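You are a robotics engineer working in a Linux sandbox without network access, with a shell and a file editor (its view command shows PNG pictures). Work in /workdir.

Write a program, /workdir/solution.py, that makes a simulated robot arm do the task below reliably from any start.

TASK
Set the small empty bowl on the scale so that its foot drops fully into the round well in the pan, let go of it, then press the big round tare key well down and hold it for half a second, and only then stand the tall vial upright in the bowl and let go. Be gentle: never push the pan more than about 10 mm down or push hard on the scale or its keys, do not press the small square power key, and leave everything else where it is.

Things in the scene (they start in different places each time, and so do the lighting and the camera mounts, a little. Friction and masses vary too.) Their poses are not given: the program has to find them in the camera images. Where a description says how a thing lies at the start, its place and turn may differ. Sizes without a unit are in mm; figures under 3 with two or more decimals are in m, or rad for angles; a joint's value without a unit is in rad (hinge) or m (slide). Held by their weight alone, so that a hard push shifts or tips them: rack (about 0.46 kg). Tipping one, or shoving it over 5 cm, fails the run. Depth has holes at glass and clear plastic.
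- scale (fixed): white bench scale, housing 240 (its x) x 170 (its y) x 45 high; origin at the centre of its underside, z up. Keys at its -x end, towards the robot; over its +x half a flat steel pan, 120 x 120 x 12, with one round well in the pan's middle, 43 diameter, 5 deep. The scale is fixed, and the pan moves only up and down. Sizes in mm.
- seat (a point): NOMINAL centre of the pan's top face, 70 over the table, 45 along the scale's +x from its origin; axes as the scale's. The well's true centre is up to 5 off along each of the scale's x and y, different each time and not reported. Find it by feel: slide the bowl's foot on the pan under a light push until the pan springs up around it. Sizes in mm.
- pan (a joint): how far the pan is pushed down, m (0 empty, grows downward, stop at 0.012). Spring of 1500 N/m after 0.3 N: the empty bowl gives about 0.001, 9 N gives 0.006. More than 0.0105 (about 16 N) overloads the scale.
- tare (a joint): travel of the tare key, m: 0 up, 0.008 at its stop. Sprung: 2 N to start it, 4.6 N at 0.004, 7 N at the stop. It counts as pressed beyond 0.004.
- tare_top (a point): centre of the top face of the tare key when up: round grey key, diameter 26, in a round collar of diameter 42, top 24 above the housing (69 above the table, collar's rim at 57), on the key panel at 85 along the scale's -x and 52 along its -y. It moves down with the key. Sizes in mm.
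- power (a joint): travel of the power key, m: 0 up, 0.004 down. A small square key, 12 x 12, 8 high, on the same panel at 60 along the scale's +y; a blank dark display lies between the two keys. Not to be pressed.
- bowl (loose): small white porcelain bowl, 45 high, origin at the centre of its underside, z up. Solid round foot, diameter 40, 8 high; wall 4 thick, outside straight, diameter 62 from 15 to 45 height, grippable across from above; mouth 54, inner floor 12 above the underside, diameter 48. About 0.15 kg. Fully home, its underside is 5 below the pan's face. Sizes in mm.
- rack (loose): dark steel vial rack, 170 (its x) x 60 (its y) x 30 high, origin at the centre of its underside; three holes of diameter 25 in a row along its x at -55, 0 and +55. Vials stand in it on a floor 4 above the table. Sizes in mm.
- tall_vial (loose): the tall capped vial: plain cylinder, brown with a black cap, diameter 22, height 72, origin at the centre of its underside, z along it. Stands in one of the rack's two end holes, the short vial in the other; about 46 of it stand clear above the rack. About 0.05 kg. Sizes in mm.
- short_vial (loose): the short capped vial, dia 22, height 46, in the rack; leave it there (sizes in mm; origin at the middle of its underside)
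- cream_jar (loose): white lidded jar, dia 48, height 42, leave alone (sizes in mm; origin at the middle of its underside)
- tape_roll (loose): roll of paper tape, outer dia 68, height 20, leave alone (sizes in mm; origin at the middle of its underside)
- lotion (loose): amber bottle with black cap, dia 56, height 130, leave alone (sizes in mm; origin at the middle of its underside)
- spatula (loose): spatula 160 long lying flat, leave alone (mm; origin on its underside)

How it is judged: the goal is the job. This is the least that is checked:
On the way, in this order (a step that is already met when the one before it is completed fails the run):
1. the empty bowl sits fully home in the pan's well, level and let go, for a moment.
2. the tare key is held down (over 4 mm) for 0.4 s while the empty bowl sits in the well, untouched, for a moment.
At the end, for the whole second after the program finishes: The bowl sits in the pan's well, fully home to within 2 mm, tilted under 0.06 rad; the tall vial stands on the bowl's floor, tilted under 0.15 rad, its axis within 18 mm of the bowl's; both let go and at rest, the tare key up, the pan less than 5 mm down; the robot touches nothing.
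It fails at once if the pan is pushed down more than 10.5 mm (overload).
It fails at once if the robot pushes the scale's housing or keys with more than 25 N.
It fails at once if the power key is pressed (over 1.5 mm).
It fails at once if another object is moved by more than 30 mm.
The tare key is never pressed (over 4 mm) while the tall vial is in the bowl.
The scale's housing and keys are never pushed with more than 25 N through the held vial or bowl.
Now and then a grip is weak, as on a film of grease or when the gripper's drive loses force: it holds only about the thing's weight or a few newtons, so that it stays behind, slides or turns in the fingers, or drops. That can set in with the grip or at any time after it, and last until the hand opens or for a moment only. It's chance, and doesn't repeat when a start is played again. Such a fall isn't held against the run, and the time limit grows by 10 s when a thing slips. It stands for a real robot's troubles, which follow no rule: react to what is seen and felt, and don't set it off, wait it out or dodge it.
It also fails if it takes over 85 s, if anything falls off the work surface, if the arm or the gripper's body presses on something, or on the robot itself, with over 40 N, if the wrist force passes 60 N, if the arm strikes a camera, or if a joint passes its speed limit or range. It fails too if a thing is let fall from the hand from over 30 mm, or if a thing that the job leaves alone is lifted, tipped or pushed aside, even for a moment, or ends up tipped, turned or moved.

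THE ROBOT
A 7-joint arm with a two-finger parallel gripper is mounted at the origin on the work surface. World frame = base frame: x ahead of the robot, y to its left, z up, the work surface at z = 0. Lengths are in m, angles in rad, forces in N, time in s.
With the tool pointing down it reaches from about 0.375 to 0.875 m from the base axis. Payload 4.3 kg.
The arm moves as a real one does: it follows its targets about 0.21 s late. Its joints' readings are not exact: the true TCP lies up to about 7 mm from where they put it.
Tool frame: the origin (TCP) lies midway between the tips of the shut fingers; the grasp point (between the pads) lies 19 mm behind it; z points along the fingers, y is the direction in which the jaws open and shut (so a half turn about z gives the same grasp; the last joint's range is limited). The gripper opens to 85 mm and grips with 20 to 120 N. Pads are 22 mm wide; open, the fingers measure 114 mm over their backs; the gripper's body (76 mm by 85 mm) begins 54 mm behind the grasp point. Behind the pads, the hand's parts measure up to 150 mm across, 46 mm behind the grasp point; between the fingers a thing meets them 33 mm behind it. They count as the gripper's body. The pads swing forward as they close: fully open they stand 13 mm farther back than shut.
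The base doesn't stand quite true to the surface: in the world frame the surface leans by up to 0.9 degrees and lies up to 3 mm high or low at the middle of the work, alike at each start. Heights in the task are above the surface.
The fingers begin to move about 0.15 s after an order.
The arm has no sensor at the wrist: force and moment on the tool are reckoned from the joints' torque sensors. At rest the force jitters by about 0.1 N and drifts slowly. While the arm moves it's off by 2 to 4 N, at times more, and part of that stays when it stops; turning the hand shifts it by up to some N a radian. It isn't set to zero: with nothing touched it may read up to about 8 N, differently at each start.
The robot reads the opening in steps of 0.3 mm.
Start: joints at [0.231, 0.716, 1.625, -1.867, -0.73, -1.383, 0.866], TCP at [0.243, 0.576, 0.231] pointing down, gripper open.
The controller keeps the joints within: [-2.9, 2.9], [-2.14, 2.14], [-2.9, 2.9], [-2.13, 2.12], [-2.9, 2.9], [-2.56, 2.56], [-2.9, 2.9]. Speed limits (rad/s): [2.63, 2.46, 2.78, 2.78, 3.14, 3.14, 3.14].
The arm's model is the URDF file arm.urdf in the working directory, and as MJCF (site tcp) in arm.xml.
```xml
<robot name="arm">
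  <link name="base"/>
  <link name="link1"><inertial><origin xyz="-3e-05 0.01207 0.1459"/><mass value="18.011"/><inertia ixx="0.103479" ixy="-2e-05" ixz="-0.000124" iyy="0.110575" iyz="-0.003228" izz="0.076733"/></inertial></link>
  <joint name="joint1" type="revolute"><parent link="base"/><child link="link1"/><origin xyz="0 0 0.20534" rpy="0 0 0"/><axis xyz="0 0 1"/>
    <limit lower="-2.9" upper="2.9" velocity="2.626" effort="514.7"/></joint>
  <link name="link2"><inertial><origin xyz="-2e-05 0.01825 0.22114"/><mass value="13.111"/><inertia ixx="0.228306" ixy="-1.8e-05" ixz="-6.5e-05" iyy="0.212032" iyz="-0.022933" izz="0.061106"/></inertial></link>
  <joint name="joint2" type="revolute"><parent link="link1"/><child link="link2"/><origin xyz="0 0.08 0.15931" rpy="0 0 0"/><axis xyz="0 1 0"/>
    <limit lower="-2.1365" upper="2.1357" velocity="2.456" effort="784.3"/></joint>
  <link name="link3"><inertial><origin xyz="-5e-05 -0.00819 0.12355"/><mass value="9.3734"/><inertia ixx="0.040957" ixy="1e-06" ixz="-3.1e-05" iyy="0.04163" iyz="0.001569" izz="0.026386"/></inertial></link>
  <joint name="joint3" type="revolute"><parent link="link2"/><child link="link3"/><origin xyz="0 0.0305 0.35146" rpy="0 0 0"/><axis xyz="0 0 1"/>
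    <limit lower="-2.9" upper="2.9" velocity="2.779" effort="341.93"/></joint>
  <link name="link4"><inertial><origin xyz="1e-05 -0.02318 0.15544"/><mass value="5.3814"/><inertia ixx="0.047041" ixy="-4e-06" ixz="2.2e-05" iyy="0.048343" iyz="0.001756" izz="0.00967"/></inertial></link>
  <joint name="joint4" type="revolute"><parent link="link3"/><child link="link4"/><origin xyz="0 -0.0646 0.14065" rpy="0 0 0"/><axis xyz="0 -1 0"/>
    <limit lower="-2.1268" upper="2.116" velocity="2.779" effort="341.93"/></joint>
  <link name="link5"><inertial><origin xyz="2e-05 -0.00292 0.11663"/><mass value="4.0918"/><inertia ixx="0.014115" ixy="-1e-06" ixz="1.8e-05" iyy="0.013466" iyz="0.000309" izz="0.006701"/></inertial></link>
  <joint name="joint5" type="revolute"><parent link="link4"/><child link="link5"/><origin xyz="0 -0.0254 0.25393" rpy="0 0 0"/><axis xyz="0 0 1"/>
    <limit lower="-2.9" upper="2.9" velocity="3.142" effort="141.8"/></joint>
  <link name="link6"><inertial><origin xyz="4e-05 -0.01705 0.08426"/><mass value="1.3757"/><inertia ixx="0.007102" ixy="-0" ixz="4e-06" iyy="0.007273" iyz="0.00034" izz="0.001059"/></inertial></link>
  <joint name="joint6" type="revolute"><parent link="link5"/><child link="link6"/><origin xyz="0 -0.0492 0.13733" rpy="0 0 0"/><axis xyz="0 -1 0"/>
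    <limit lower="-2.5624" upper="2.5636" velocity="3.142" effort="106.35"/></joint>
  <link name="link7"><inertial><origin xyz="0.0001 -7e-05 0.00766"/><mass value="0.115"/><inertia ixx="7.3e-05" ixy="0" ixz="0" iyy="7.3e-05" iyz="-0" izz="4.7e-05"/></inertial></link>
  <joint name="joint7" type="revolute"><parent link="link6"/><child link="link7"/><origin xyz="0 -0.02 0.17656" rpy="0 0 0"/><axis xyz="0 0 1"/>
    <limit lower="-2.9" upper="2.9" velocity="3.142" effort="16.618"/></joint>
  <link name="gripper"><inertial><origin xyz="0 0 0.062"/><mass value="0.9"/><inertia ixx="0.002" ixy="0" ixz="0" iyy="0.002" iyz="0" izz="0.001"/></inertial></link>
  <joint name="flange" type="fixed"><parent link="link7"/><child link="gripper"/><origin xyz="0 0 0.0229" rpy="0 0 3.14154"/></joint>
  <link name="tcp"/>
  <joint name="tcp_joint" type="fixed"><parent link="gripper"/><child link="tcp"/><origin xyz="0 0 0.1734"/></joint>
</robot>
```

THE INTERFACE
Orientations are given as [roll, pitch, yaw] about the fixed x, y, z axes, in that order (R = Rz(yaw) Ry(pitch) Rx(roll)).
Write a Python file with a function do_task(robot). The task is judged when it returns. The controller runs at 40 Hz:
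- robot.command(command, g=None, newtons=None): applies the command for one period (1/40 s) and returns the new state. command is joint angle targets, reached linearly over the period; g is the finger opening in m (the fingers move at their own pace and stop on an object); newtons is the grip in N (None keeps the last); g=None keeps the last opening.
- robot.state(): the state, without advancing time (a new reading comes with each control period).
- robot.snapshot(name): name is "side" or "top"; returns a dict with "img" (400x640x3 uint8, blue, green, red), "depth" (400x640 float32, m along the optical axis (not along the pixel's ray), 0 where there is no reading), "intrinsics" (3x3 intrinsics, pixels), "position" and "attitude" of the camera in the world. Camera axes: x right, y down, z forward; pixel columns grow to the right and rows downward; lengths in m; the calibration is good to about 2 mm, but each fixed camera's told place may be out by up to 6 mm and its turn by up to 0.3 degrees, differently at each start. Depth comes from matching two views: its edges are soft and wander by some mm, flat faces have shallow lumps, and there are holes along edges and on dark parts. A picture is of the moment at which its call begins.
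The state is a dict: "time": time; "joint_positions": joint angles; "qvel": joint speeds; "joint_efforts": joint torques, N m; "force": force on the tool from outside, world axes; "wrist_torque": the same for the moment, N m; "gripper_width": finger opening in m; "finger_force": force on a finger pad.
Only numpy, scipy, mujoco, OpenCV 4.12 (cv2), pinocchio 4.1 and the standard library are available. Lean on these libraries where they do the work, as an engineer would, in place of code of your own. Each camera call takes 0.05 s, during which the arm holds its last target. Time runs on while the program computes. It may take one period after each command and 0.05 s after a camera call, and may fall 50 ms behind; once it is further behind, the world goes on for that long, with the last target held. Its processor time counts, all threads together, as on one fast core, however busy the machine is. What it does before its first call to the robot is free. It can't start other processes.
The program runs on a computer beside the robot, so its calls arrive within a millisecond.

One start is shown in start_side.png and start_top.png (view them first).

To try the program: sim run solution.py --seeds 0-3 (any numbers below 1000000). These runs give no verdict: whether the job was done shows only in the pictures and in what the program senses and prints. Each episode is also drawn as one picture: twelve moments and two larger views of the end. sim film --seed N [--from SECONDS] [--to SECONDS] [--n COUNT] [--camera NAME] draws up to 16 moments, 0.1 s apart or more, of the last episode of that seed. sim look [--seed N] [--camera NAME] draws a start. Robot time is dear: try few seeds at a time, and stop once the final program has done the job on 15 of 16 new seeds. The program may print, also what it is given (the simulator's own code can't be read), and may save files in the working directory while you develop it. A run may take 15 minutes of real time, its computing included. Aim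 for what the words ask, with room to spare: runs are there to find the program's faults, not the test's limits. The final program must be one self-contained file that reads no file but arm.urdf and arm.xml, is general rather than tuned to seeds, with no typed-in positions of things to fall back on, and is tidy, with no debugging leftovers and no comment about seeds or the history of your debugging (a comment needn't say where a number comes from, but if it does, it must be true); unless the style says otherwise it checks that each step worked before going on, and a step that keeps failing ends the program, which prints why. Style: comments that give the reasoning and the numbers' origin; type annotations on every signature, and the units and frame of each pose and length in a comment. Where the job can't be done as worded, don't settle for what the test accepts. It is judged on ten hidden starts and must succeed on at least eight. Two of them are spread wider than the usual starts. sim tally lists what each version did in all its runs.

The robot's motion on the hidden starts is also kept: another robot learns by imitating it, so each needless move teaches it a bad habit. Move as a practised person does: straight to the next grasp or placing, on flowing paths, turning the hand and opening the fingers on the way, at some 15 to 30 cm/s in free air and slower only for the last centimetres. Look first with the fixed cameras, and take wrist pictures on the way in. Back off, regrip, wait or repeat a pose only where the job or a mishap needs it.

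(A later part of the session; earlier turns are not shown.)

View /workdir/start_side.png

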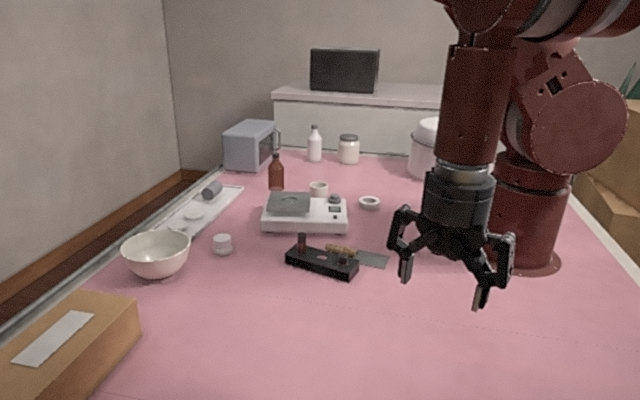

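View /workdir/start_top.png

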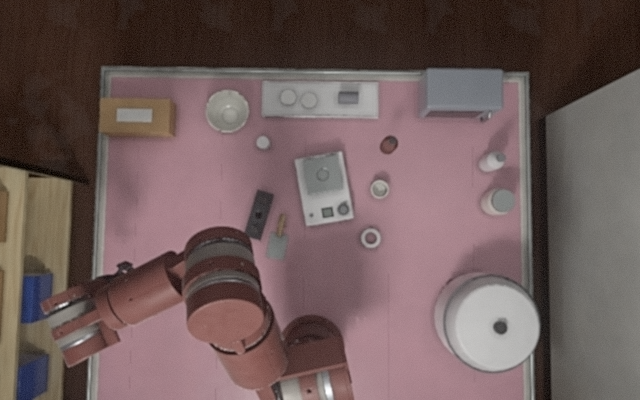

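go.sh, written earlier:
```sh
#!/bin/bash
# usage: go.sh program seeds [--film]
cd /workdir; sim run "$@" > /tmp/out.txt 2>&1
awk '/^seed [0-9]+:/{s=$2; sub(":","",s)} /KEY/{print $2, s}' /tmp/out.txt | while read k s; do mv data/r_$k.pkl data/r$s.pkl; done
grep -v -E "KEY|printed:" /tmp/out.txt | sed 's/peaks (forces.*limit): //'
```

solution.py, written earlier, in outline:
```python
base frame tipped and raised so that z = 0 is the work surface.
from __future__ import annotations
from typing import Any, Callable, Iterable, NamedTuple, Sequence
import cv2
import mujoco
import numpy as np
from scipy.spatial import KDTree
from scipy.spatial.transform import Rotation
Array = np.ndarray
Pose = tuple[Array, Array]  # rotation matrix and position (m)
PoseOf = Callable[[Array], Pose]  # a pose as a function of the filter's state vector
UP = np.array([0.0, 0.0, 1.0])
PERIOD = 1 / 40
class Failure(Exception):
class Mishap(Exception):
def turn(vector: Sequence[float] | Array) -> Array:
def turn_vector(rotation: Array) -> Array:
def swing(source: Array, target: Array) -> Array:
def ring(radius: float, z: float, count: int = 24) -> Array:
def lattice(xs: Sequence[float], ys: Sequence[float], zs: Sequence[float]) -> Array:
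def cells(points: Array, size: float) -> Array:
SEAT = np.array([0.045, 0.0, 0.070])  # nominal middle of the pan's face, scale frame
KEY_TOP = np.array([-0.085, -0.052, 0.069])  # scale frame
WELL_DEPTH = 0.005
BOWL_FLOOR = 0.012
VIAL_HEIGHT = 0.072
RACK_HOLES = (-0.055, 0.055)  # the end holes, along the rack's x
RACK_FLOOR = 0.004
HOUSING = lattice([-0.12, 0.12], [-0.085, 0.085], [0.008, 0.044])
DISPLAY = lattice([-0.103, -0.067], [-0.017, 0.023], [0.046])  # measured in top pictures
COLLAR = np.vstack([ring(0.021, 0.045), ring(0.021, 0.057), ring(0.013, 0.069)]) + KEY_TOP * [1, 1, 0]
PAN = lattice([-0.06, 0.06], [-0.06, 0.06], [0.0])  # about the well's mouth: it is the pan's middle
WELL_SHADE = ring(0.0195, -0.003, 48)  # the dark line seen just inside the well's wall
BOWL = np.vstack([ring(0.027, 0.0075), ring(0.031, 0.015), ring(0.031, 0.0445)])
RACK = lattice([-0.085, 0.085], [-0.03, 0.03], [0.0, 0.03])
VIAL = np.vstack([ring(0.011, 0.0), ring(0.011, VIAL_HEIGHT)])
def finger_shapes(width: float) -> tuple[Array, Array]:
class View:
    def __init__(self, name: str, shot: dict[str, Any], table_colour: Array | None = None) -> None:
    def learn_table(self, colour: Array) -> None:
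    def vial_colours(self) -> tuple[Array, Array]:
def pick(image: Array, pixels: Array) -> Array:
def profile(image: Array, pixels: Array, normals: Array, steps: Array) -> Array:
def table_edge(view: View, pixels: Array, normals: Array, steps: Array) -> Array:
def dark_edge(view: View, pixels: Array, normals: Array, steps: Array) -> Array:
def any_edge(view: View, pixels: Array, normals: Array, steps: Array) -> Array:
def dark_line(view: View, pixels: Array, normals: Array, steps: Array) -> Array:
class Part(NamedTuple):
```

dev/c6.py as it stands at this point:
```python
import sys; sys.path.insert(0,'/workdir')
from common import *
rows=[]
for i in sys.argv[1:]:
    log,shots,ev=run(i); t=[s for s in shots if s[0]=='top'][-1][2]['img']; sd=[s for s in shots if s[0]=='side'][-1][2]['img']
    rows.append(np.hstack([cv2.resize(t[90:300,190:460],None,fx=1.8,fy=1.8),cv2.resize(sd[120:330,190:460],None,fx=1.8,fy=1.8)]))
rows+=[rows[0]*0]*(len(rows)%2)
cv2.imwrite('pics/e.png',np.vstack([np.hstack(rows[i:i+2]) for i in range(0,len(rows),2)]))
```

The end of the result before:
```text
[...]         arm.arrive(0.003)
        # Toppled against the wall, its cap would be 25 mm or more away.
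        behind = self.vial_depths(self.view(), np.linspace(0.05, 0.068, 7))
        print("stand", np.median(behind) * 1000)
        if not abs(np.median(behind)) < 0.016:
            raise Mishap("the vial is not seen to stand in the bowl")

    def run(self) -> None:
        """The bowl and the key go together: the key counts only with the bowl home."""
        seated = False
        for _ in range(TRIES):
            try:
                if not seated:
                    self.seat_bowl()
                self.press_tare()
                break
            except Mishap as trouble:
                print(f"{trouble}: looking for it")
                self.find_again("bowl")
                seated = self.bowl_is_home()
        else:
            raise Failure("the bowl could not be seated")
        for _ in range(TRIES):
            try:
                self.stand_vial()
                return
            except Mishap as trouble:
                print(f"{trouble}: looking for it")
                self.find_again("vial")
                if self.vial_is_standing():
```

```bash
cd /workdir && sed -n 1500,1520p solution.py; cat dev/go.sh dev/rec.py dev/common.py dev/c5.py dev/c7.py dev/c8.py dev/drop2.py; cat /tmp/out.txt; ls data/r17 | head -50
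```

```text
                if self.vial_is_standing():
                    return
        raise Failure("the vial could not be stood in the bowl")


def do_task(robot: Any) -> None:
    """Do the job, or print why it had to stop."""
    try:
        job = Job(robot)
        job.run()
        print("Done: the bowl is in the well, the scale is tared and the vial stands in the bowl.")
    except Failure as reason:
        print(f"Stopped: {reason}")
#!/bin/bash
# usage: go.sh program seeds [--film]
cd /workdir; sim run "$@" > /tmp/out.txt 2>&1
awk '/^seed [0-9]+:/{s=$2; sub(":","",s)} /KEY/{print $2, s}' /tmp/out.txt | while read k s; do rm -rf data/r$s; mv data/r_$k data/r$s; done
grep -v -E "KEY|printed:" /tmp/out.txt | sed 's/peaks (forces.*limit): //'
import sys,pickle,os,traceback,time; sys.path.insert(0,'/workdir')
import numpy as np
import solution as S
HOOK={}
class Rec:
    def __init__(s,r): s.r=r; s.f=None; s.n=0; s.events=[]
    def state(s): return s.r.state()
    def put(s,*a): pickle.dump(a,s.f); s.f.flush()
    def command(s,q,g=None,n=None):
        if 'cmd' in HOOK: q,g,n=HOOK['cmd'](s,q,g,n)
        st=s.r.command(q,g,n); s.put('log',(np.array(q),g,st)); return st
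    def snapshot(s,n):
        st=s.r.state(); sh=s.r.snapshot(n); w=s.w
        if s.f is None:
            s.key='%.5f'%sh['position'][0]; s.dir='/workdir/data/r_'+s.key; os.makedirs(s.dir,exist_ok=True); s.f=open(s.dir+'/log.pkl','wb'); print('KEY',s.key,flush=True)
        pickle.dump((n,st,sh,(w.x.copy(),w.cov.copy(),dict(w.attitude),w.held)),open(s.dir+'/%03d.shot'%s.n,'wb')); s.n+=1; return sh
def do_task(robot):
    R=Rec(robot); init=S.World.__init__
    def i2(w,*a): init(w,*a); R.w=w
    S.World.__init__=i2
    for cls in (S.Job,S.Arm):
        for nm in ('travel','press','close_on','release','feel_for_well','find_again'):
            if hasattr(cls,nm):
                def wrap(f,nm=nm):
                    def g(*a,**k):
                        if isinstance(a[0],S.Job): R.job=a[0]
                        R.events.append(nm); R.put('ev',(robot.state()['time'],nm)); return f(*a,**k)
                    return g
                setattr(cls,nm,wrap(getattr(cls,nm)))
    try: S.do_task(R)
    except Exception: traceback.print_exc(file=sys.stdout)
    if 'end' in HOOK: HOOK['end'](R)
import pickle,numpy as np,cv2
from scipy.spatial.transform import Rotation as Rot
def load(i): return pickle.load(open(f'/workdir/data/s{i}.pkl','rb'))
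def cloud(s):
    K=s['intrinsics'];d=s['depth'];v,u=np.mgrid[:400,:640]
    P=np.stack([(u-K[0,2])/K[0,0]*d,(v-K[1,2])/K[1,1]*d,d],-1)
    return P@Rot.from_euler('xyz',s['attitude']).as_matrix().T+s['position']
def hm(s,lo=-0.01,hi=0.09):
    z=cloud(s)[...,2]; im=cv2.applyColorMap(np.clip((z-lo)/(hi-lo)*255,0,255).astype(np.uint8),cv2.COLORMAP_TURBO); im[s['depth']==0]=0; return im
import mujoco
_M=mujoco.MjModel.from_xml_path('/workdir/arm.xml'); _D=mujoco.MjData(_M)
def fk(q):
    _D.qpos[:]=q; mujoco.mj_kinematics(_M,_D); mujoco.mj_comPos(_M,_D); J=np.zeros((6,7)); mujoco.mj_jacSite(_M,_D,J[:3],J[3:],0)
    return _D.site_xmat[0].reshape(3,3).copy(),_D.site_xpos[0].copy(),J
def plot(t,series,W=1800,H=230,marks=(),title='',lim=None):
    im=np.full((H,W,3),255,np.uint8); lo,hi=lim or (min(np.min(s) for s in series),max(np.max(s) for s in series)); hi+=1e-9
    X=lambda a:(50+(np.asarray(a)-t[0])/(t[-1]-t[0])*(W-60)); Y=lambda a:H-15-(np.clip(a,lo,hi)-lo)/(hi-lo)*(H-30)
    st=10**np.floor(np.log10((hi-lo)/3)); st*=5 if (hi-lo)/st>20 else 2 if (hi-lo)/st>10 else 1
    for v in np.arange(np.ceil(lo/st)*st,hi,st): y=int(Y(v)); cv2.line(im,(50,y),(W,y),(225,)*3); cv2.putText(im,'%.4g'%v,(0,y+4),0,.4,(0,0,0))
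    for v in np.arange(np.ceil(t[0]),t[-1]): x=int(X(v)); cv2.line(im,(x,0),(x,H),(235,)*3); cv2.putText(im,'%d'%v,(x,H-2),0,.4,(0,0,0))
    for v,s in marks: cv2.putText(im,s,(int(X(v)),22),0,.4,(0,0,0))
    for s,c in zip(series,[(0,0,255),(0,160,0),(255,0,0),(0,0,0),(200,0,200),(0,160,200),(160,160,0)]): cv2.polylines(im,[np.c_[X(t),Y(s)].astype(np.int32)],False,c,1,cv2.LINE_AA)
    cv2.putText(im,title,(55,10),0,.4,(0,0,0)); return im
def restore(S,shot,colour):
    n,st,sh,(x,cov,att,held)=shot; w=S.World(S.Kinematics()); w.x=x.copy(); w.cov=cov.copy(); w.attitude=dict(att); w.held=held; w.reading=st
    return w,S.View(n,sh,colour)
def colour_of(S,shots,n='side'):
    sh=[s for s in shots if s[0]==n][0][2]; v=S.View(n,sh); S.fit_surface(S.World(S.Kinematics()),v); return v.table_colour
def crop(w,v,p,size=300,mm=170):
    c,z=w.project(v,(np.eye(3),p),np.zeros((1,3))); c=c[0]; f=size/(mm/1000/z[0]*v.focal); h=size/2
    return cv2.warpAffine(v.image,np.array([[f,0,h-f*c[0]],[0,f,h-f*c[1]]]),(size,size),flags=cv2.INTER_CUBIC).clip(0,255).astype(np.uint8),lambda uv:((uv-c)*f+h).round().astype(int)
def run(i):
    import glob,os
    if not os.path.isdir(f'/workdir/data/r{i}'): return pickle.load(open(f'/workdir/data/r{i}.pkl','rb'))
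    f=open(f'/workdir/data/r{i}/log.pkl','rb'); o={'log':[],'ev':[]}
    while True:
        try: k,v=pickle.load(f)
        except Exception: break
        o[k].append(v)
    return o['log'],[pickle.load(open(p,'rb')) for p in sorted(glob.glob(f'/workdir/data/r{i}/*.shot'))],o['ev']
import sys; sys.path.insert(0,'/workdir')
from common import *
import solution as S
np.set_printoptions(precision=1,suppress=True,linewidth=200)
tiles=[]
for i in sys.argv[1:]:
    log,shots,ev=run(i); col=colour_of(S,shots); row=[]
    for k,s in enumerate(shots[2:14]):
        if s[0]!='side': continue
        w,v=restore(S,s,col); h0=w.where('hand'); ok=w.align_hand(v); h=w.where('hand')
        J=w.linearise(lambda x:w.hand(x)[1]-w.pose('well',x)[1])[1]
        print(i,'%.1f'%s[1]['time'],ok,'d',(h-h0)*1000,'sd',np.sqrt(np.diag(J@w.cov@J.T))*1000,'at',h*100,'speed %.2f'%np.linalg.norm(fk(s[1]['joint_positions'])[2][:3]@s[1]['qvel']))
        im,m=crop(w,v,h+[0,0,.035],300,210); po=w.hand(w.x)
        for c in S.finger_shapes(s[1]['gripper_width']):
            for sg in(1,-1):
                for q in m(w.project(v,po,w.outline(v,po,S.Part(c*[1,sg,1],None))[0])[0]): cv2.circle(im,tuple(q),0,(0,255,0) if ok else (0,0,255),-1)
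        for nm,c in(('bowl',S.BOWL),('well',S.PAN)):
            po=w.pose(nm,w.x)
            for q in m(w.project(v,po,w.outline(v,po,S.Part(c,None))[0])[0]): cv2.circle(im,tuple(q),0,(255,255,0),-1)
        tiles.append(im)
    print('well',w.x[w.at['well']]*1000,'surf',w.x[w.at['surface']]*1000,'joints',w.x[w.at['joints']]*1000,'delay',w.x[w.at['delay']]*1000)
tiles+=[tiles[0]*0]*(-len(tiles)%6)
cv2.imwrite('pics/d.png',np.vstack([np.hstack(tiles[i:i+6]) for i in range(0,len(tiles),6)]))
import sys; sys.path.insert(0,'/workdir')
from common import *
np.set_printoptions(precision=1,suppress=True,linewidth=200)
log,shots,ev=run(sys.argv[1]); a,b=map(float,sys.argv[2:4]); print([(round(t,2),n) for t,n in ev]); p0=None
for q,g,s in log:
    if a<s['time']<b:
        p=fk(s['joint_positions'])[1]; p0=p if p0 is None else p0
        print('%.2f'%s['time'],(p-p0)*1000,'cmd',(fk(q)[1]-p0)*1000,s['force'],'w %.1f ff %.1f'%(s['gripper_width']*1000,s['finger_force']),g)
import sys; sys.path.insert(0,'/workdir')
from common import *
import solution as S
np.set_printoptions(precision=1,suppress=True,linewidth=200,floatmode='fixed')
V=[S.Part(S.BOWL,S.any_edge),S.Part(S.BOWL,S.any_edge,above=.03),S.Part(S.BOWL,S.table_edge,above=.03),S.Part(S.BOWL,S.any_edge,facing=-S.UP)]
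for i in sys.argv[1:]:
    log,shots,ev=run(i); col=colour_of(S,shots); side=[s for s in shots[2:] if s[0]=='side']; T=np.array([s[1]['time'] for s in side])
    rel=[t for t,n in ev if n=='release'][0]; k=np.searchsorted(T,rel); k0=np.searchsorted(T,[t for t,n in ev if n=='press'][0])
    for tag,j in (('first',k0),('held',k-1),('free',k),('free',k+1)):
        if tag=='first' and j==k-1: continue
        o=[]
        for part in V:
            w,v=restore(S,side[j],col)
            a=tag=='free' or w.attempt(v,'well',[0,0,.003],[S.Part(S.PAN,S.any_edge)],2.5,.3)
            b=w.attempt(v,'bowl',[.002,0,.005,0,0,0],[part],4,.45); o.append((w.where('bowl')-w.where('well'))[2]*1000 if a and b else np.nan)
        print(i,tag.ljust(5),np.array(o),'pan %.1f'%(w.x[w.at['well']][2]*1000))
# development only: lets the thing fall once in mid-carry
import sys; sys.path.insert(0,'/workdir/dev')
import rec, numpy as np
from rec import S
ST={}; THING='vial'
def cmd(R,q,g,n):
    w=R.w
    if w.held==THING and 't' not in ST:
        D=[.3,.2,.13,.08,.06,.11][int(float(R.key)*1e5)%6]; p=R.job.arm.actual()
        if np.linalg.norm((p-w.where('well'))[:2])<D and p[2]>(.12 if THING=='vial' else .05): ST['t']=R.state()['time']; print('drop at',D)
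    if 't' in ST and w.held and R.state()['time']<ST['t']+.175: g=S.GRASPS[THING].diameter+.014
    return q,g,n
rec.HOOK['cmd']=cmd
do_task=rec.do_task
seed 17: ran (40.4 s, 0.17 s of it while the program computed)
  peaks (forces smoothed over 0.04 s; joint_speed as a share of its limit): {'wrist_N': 18.08, 'joint_speed': 0.55}
  printed:
    KEY 0.32497
    seen -0.7205615112023805
    felt 0.27156768446622015
    the bowl's foot did not find the well: looking for it
    seen -0.0763810557483785
    felt 2.4450946273574803
    level -5.000000000000088
    level -4.999999999991345
    key 0.7672234041688486 6.329931135468786 [ 2.63318545 -0.48611745  4.86480708]
    drop at 0.3
    the vial slipped out of the fingers: looking for it
    vial score 0.8661996952105255 2
    vial score 0.8863117596366692 2
    vial score 0.873957629614857 2
    vial score 0.9074847881734058 2
    Stopped: there is no room for the fingers beside the fallen vial
seed 18: ran (29.86 s, 0.18 s of it while the program computed)
  peaks (forces smoothed over 0.04 s; joint_speed as a share of its limit): {'wrist_N': 18.56, 'joint_speed': 0.57}
  printed:
    KEY 0.31835
    seen -6.129617391075169
    felt -3.8396585820103386
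    level -5.551793779136754
    level -5.6827644828735115
    key 0.6062472000987057 6.276017505066067 [ 2.76317004 -0.29606995  6.13881384]
    the grip on the vial is weak: taking it again
    drop at 0.11
    vial 20.258677223605428 0.0
    stand inf
    the vial is not seen to stand in the bowl: looking for it
    vial score 0.5052162582178426 1
    vial score 0.5089582253567642 1
    vial 4.2165734196167595 0.0
    stand 3.938403729083939
    Done: the bowl is in the well, the scale is tared and the vial stands in the bowl.
seed 19: ran (27.38 s, 0.18 s of it while the program computed)
  peaks (forces smoothed over 0.04 s; joint_speed as a share of its limit): {'wrist_N': 17.25, 'joint_speed': 0.58}
  printed:
    KEY 0.32956
    the bowl has slid 7 mm in the fingers
    seen -6.32181256583772
    felt -6.910334776445925
    level -4.721967841461922
    level -4.786602358331018
    key 1.3267923767738832 6.31981081647448 [2.33442545 2.23579925 5.75249765]
    drop at 0.06
    the vial slipped out of the fingers: looking for it
    vial score 1.2194814147487705 2
    vial score 1.1986332323085662 2
    vial 4.400922068112434 0.0
    stand -1.0209567472714287
    Done: the bowl is in the well, the scale is tared and the vial stands in the bowl.
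seed 20: ran (29.53 s, 0.16 s of it while the program computed)
  peaks (forces smoothed over 0.04 s; joint_speed as a share of its limit): {'wrist_N': 24.47, 'joint_speed': 0.57}
  printed:
    KEY 0.31840
    the bowl has slid 5 mm in the fingers
    seen -6.406831983070877
    felt -8.289195958111396
    level -6.3139774802672965
    level -6.241062112604611
    key 0.8703450323211265 6.286178710617444 [2.90887865 1.19791769 5.24422534]
    drop at 0.06
    the vial slipped out of the fingers: looking for it
    vial score 0.9583495884191962 2
    vial score 0.9700553289525065 2
    vial 2.7744080312933352 0.0
    stand 3.712154336967144
    Done: the bowl is in the well, the scale is tared and the vial stands in the bowl.
seed 17 drawn, picture: /workdir/pics/film_72_17.png
seed 18 drawn, picture: /workdir/pics/film_72_18.png
seed 19 drawn, picture: /workdir/pics/film_72_19.png
seed 20 drawn, picture: /workdir/pics/film_72_20.png
4 run
000.shot
001.shot
002.shot
003.shot
004.shot
005.shot
006.shot
007.shot
008.shot
009.shot
010.shot
011.shot
012.shot
013.shot
014.shot
015.shot
016.shot
017.shot
018.shot
019.shot
020.shot
021.shot
022.shot
023.shot
024.shot
025.shot
026.shot
027.shot
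028.shot
029.shot
030.shot
031.shot
032.shot
033.shot
034.shot
log.pkl
```

```bash
cd /workdir && python dev/c5.py 17 && python dev/c8.py 17
```

View /workdir/pics/d.png

```text
17 1.4 None d [-0.7 -0.4 -0.3] sd [1.2 2.9 1.6] at [39.5 42.5 16.5] speed 0.26
17 2.0 None d [ 0.1 -0.7 -0.4] sd [1.2 2.9 1.4] at [50.3 32.4 12.5] speed 0.27
17 2.5 None d [ 0.1 -0.6 -0.4] sd [1.1 2.7 1.4] at [59.4 24.3  6.9] speed 0.20
17 2.9 None d [-0.2 -0.1 -0.2] sd [1.1 2.7 1.3] at [60.5 23.5  2.9] speed 0.09
17 4.2 None d [-0.2 -0.1  0.2] sd [1.1 2.8 1.4] at [61.3 22.2  4.3] speed 0.24
17 4.8 None d [-0.1 -0.1 -0.2] sd [1.  2.8 1.3] at [62.8  5.5 10.1] speed 0.30
17 5.3 None d [ 0. -0. -0.] sd [1.  2.8 1.2] at [63.9 -9.1 12.4] speed 0.28
17 5.7 None d [ 0.1 -0.1  0. ] sd [0.9 2.8 1.2] at [ 64.2 -14.4  10.5] speed 0.10
17 6.6 None d [-0. -0.  0.] sd [0.9 2.8 1.2] at [ 64.5 -14.5   7.8] speed 0.01
17 22.3 None d [ 0.2 -0.2 -0.8] sd [1.  3.  1.3] at [ 31.2 -46.8  21.1] speed 0.01
well [-2.8 -0.8  0. ] surf [ 2.7 -6.3 11.8] joints [-0.2  1.9 -1.8 -2.9 -0.9 -1.7  1. ] delay [1.2]
17 first [-0.7  0.2  nan -0.3] pan -2.1
17 held  [-0.0  2.5  nan -2.6] pan -1.5
17 free  [-1.6  2.1  nan -3.8] pan -0.8
17 free  [-2.5  2.0  nan -3.6] pan -0.8
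```

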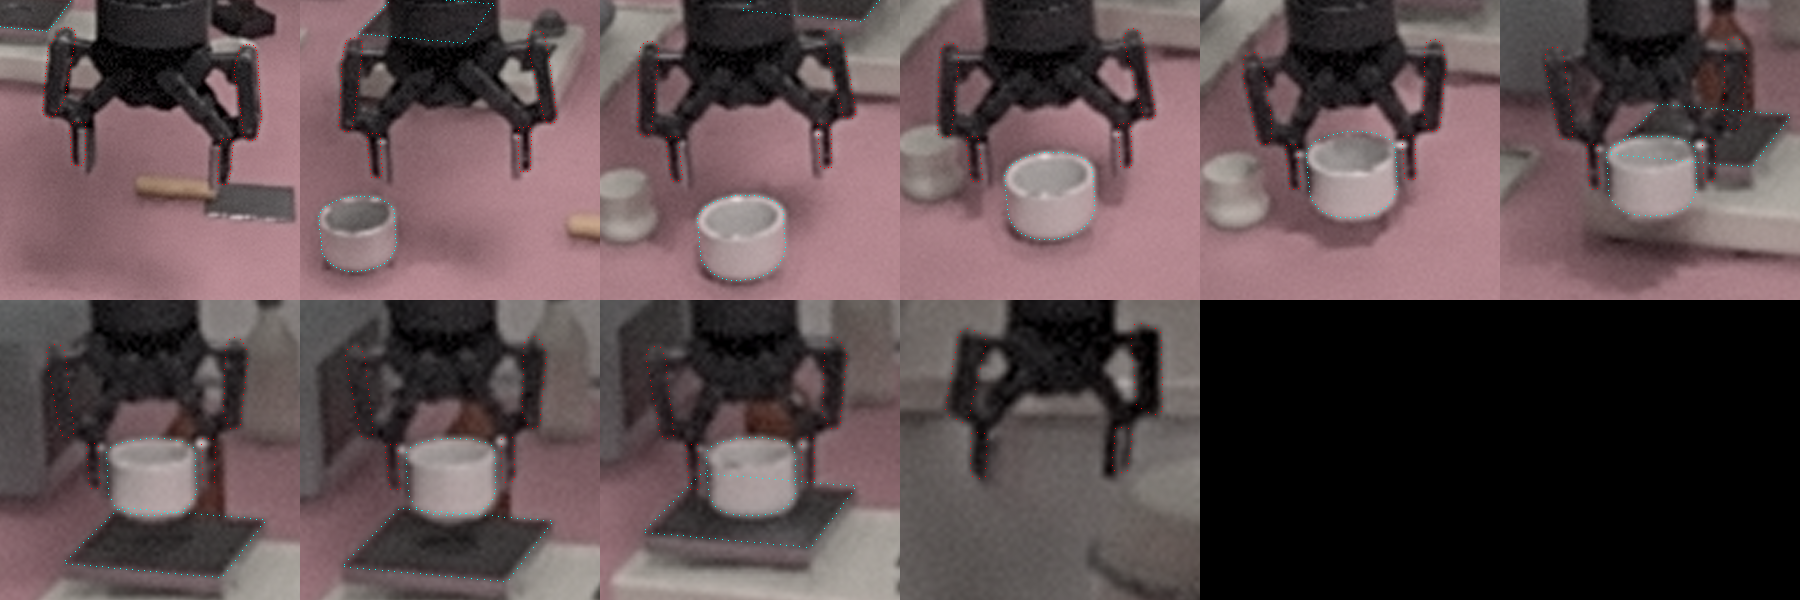

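```bash
cd /workdir && cat > dev/c9.py <<'E'
import sys; sys.path.insert(0,'/workdir')
from common import *
import solution as S
np.set_printoptions(precision=1,suppress=True,linewidth=200)
i=sys.argv[1]
log,shots,ev=run(i); print([(round(t,2),n) for t,n in ev])
a,b=map(float,sys.argv[2:4])
L=[l for l in log if a<l[2]['time']<b]; t=np.array([l[2]['time'] for l in L]); P=np.array([fk(l[2]['joint_positions'])[1] for l in L]); F=np.array([l[2]['force'] for l in L]); M=np.array([l[2]['wrist_torque'] for l in L])
k=np.searchsorted(t,float(sys.argv[4])); P0=P[k]; print(P0*1000)
im=[plot(t,list(((P-P0)*1000).T),H=260,lim=(-12,12),title='pos',marks=ev),plot(t,list((F-F[0]).T),H=300,title='F'),plot(t,list((M-M[0]).T),H=200,title='M')]
tiles=[]
cs={n:colour_of(S,shots,n) for n in('side','top')}
for s in shots[:2]+[s for s in shots if a<s[1]['time']<b]:
    w,v=restore(S,s if s[1]['time']>0.5 else (*s[:3],shots[2][3]),cs[s[0]]); c,m=crop(w,v,w.where('well')+[0,0,.015],300,160)
    for nm,cc in(('bowl',S.BOWL),('well',S.PAN),('well',S.WELL_SHADE)):
        po=w.pose(nm,w.x)
        for q in m(w.project(v,po,w.outline(v,po,S.Part(cc,None))[0])[0]): cv2.circle(c,tuple(q),0,(255,255,0),-1)
    cv2.putText(c,'%.1f'%s[1]['time'],(5,15),0,.5,(0,255,255)); tiles.append(c); print(s[0],round(s[1]['time'],1),(w.where('bowl')-w.where('well'))*1000)
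tiles+=[tiles[0]*0]*(-len(tiles)%6)
cv2.imwrite('pics/d.png',np.vstack(im)); cv2.imwrite('pics/e.png',np.vstack([np.hstack(tiles[i:i+6]) for i in range(0,len(tiles),6)]))
E
python dev/c9.py 17 5.6 32 6.6
```

View /workdir/pics/d.png

View /workdir/pics/e.png

```text
[(0.28, 'travel'), (3.2, 'close_on'), (3.55, 'travel'), (5.9, 'press'), (6.65, 'feel_for_well'), (19.4, 'find_again'), (19.43, 'travel'), (22.65, 'travel'), (25.27, 'close_on'), (25.62, 'travel'), (26.43, 'press'), (27.3, 'feel_for_well'), (28.12, 'press'), (28.15, 'release'), (28.35, 'travel'), (29.9, 'press'), (31.45, 'travel'), (33.4, 'close_on'), (33.75, 'travel'), (35.33, 'find_again'), (35.35, 'travel')]
[ 648.7 -144.5   80.8]
side 0.0 [-36.5 379.3 -70. ]
top 0.1 [-36.5 379.3 -70. ]
side 5.7 [-2.9  1.  24.3]
side 6.6 [ 0.2 -0.2 -2.4]
top 22.2 [ 1.  -9.9 -3.4]
side 22.3 [ 1.  -9.9 -3.4]
top 22.6 [-0.   0.9 -0.5]
side 22.6 [-0.   0.9 -0.5]
side 23.5 [0.2 1.1 0.1]
side 24.1 [0.2 1.1 0.1]
side 24.6 [0.2 1.1 0.1]
side 24.9 [0.2 1.1 0.1]
side 27.2 [ 1.  -0.1 -0.1]
side 29.3 [ 0.  0. -5.]
side 29.6 [ 0. -0. -5.]
```

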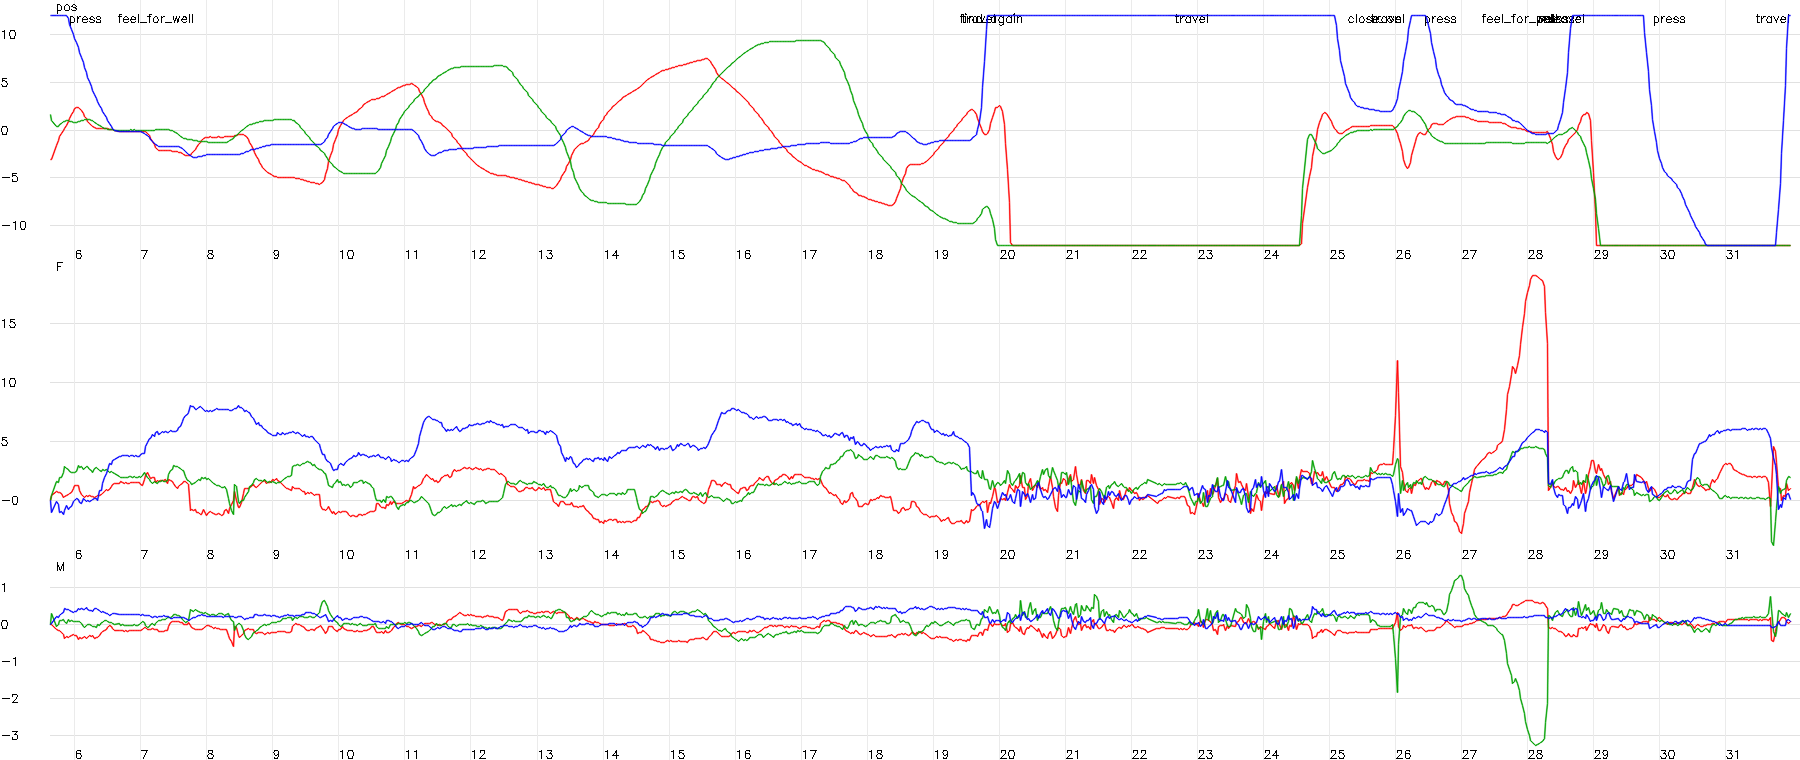

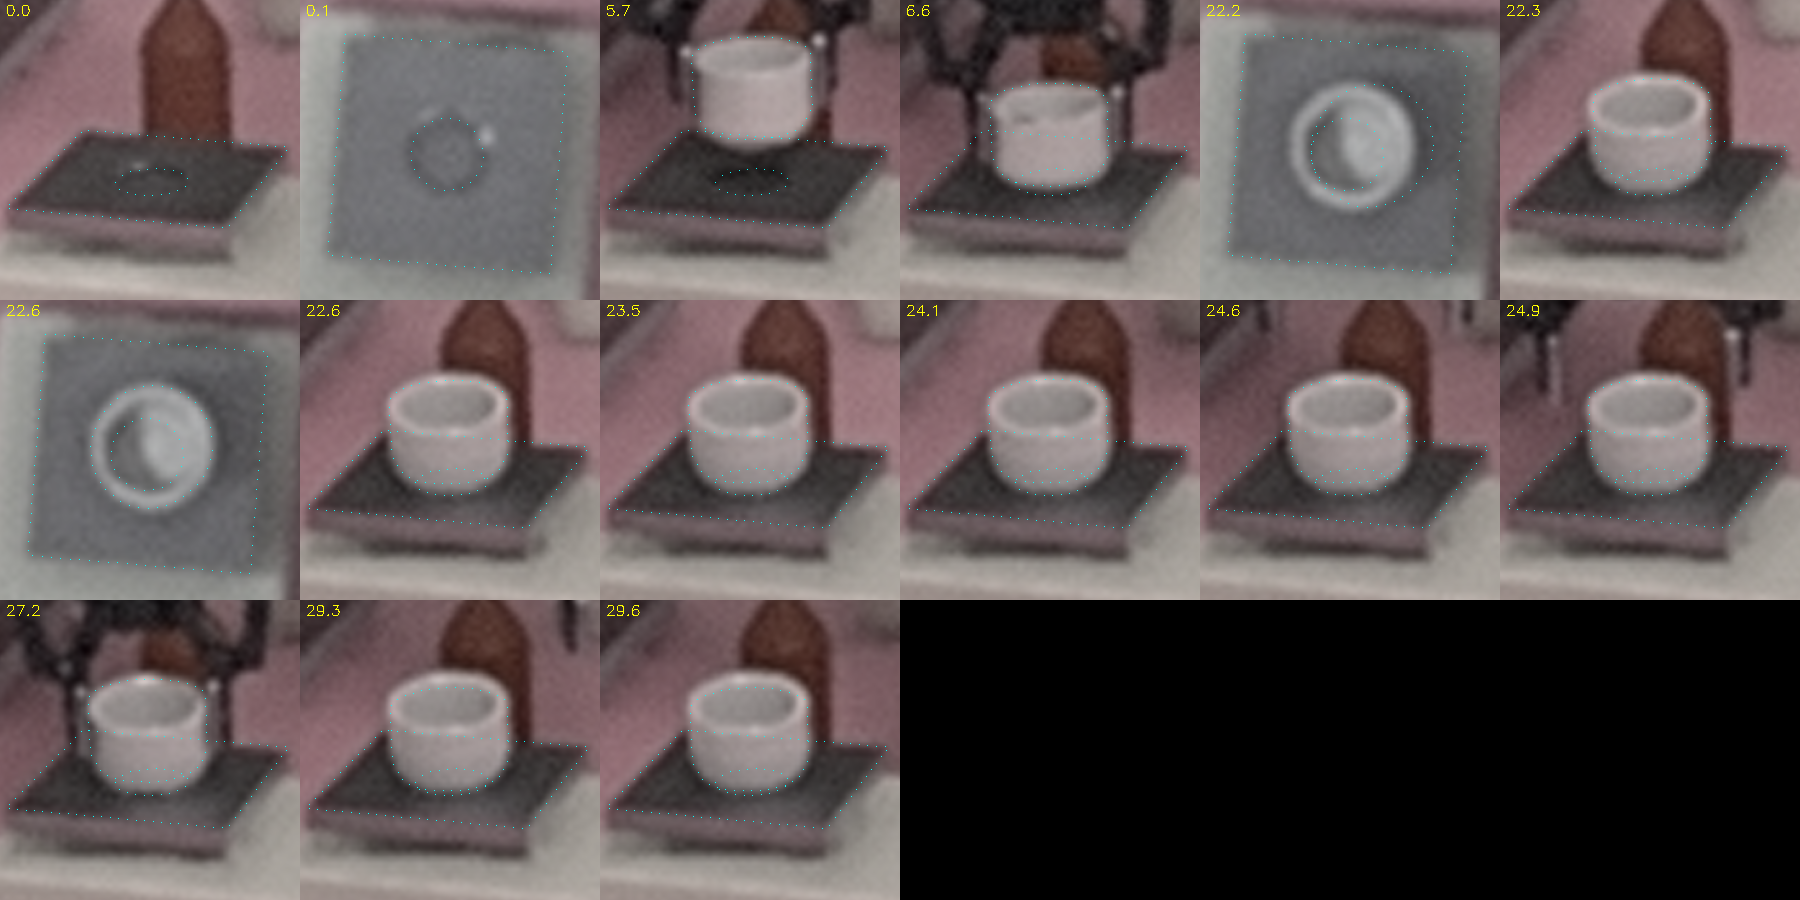

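```bash
cd /workdir && cat > dev/c10.py <<'E'
import sys; sys.path.insert(0,'/workdir')
from common import *
log,shots,ev=run(sys.argv[1]); a,b=map(float,sys.argv[2:4])
L=[l for l in log if a<l[2]['time']<b]; t=np.array([l[2]['time'] for l in L]); C=np.array([l[0] for l in L]); Q=np.array([l[2]['joint_positions'] for l in L])
Cl=np.array([np.interp(t-.21,t,c) for c in C.T]).T; k=len(t)//2
im=[plot(t,[(Cl[:,j]-Cl[k,j])*1000,(Q[:,j]-Cl[k,j])*1000,(Q-Cl)[:,j]*1000],H=220,title='j%d'%(j+1),lim=(-20,20) if j in(0,1,3) else None) for j in (0,1,3,5)]
P=np.array([fk(q)[1] for q in Q]);PC=np.array([fk(q)[1] for q in Cl])
im.append(plot(t,list(((P-PC)*1000).T),H=250,lim=(-4,4),title='tcp err'))
cv2.imwrite('pics/d.png',np.vstack(im))
E
python dev/c10.py 17 5.6 19.3; cat dev/off.py
```

View /workdir/pics/d.png

```text
# development only: spoils the aim at the well
import sys; sys.path.insert(0,'/workdir/dev')
import rec, numpy as np
from rec import S
old=S.World.grasp
def g(w,name):
    old(w,name)
    if name=='bowl':
        k=int(abs(w.x[0])*1e7)%8; a=k*np.pi/4; r=(.0035,.005,.0065)[k%3]; d=r*np.array([np.cos(a),np.sin(a)*.7]); w.x[w.at['bowl']][:2]+=d; print('offset',d*1000)
S.World.grasp=g
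do_task=rec.do_task
```

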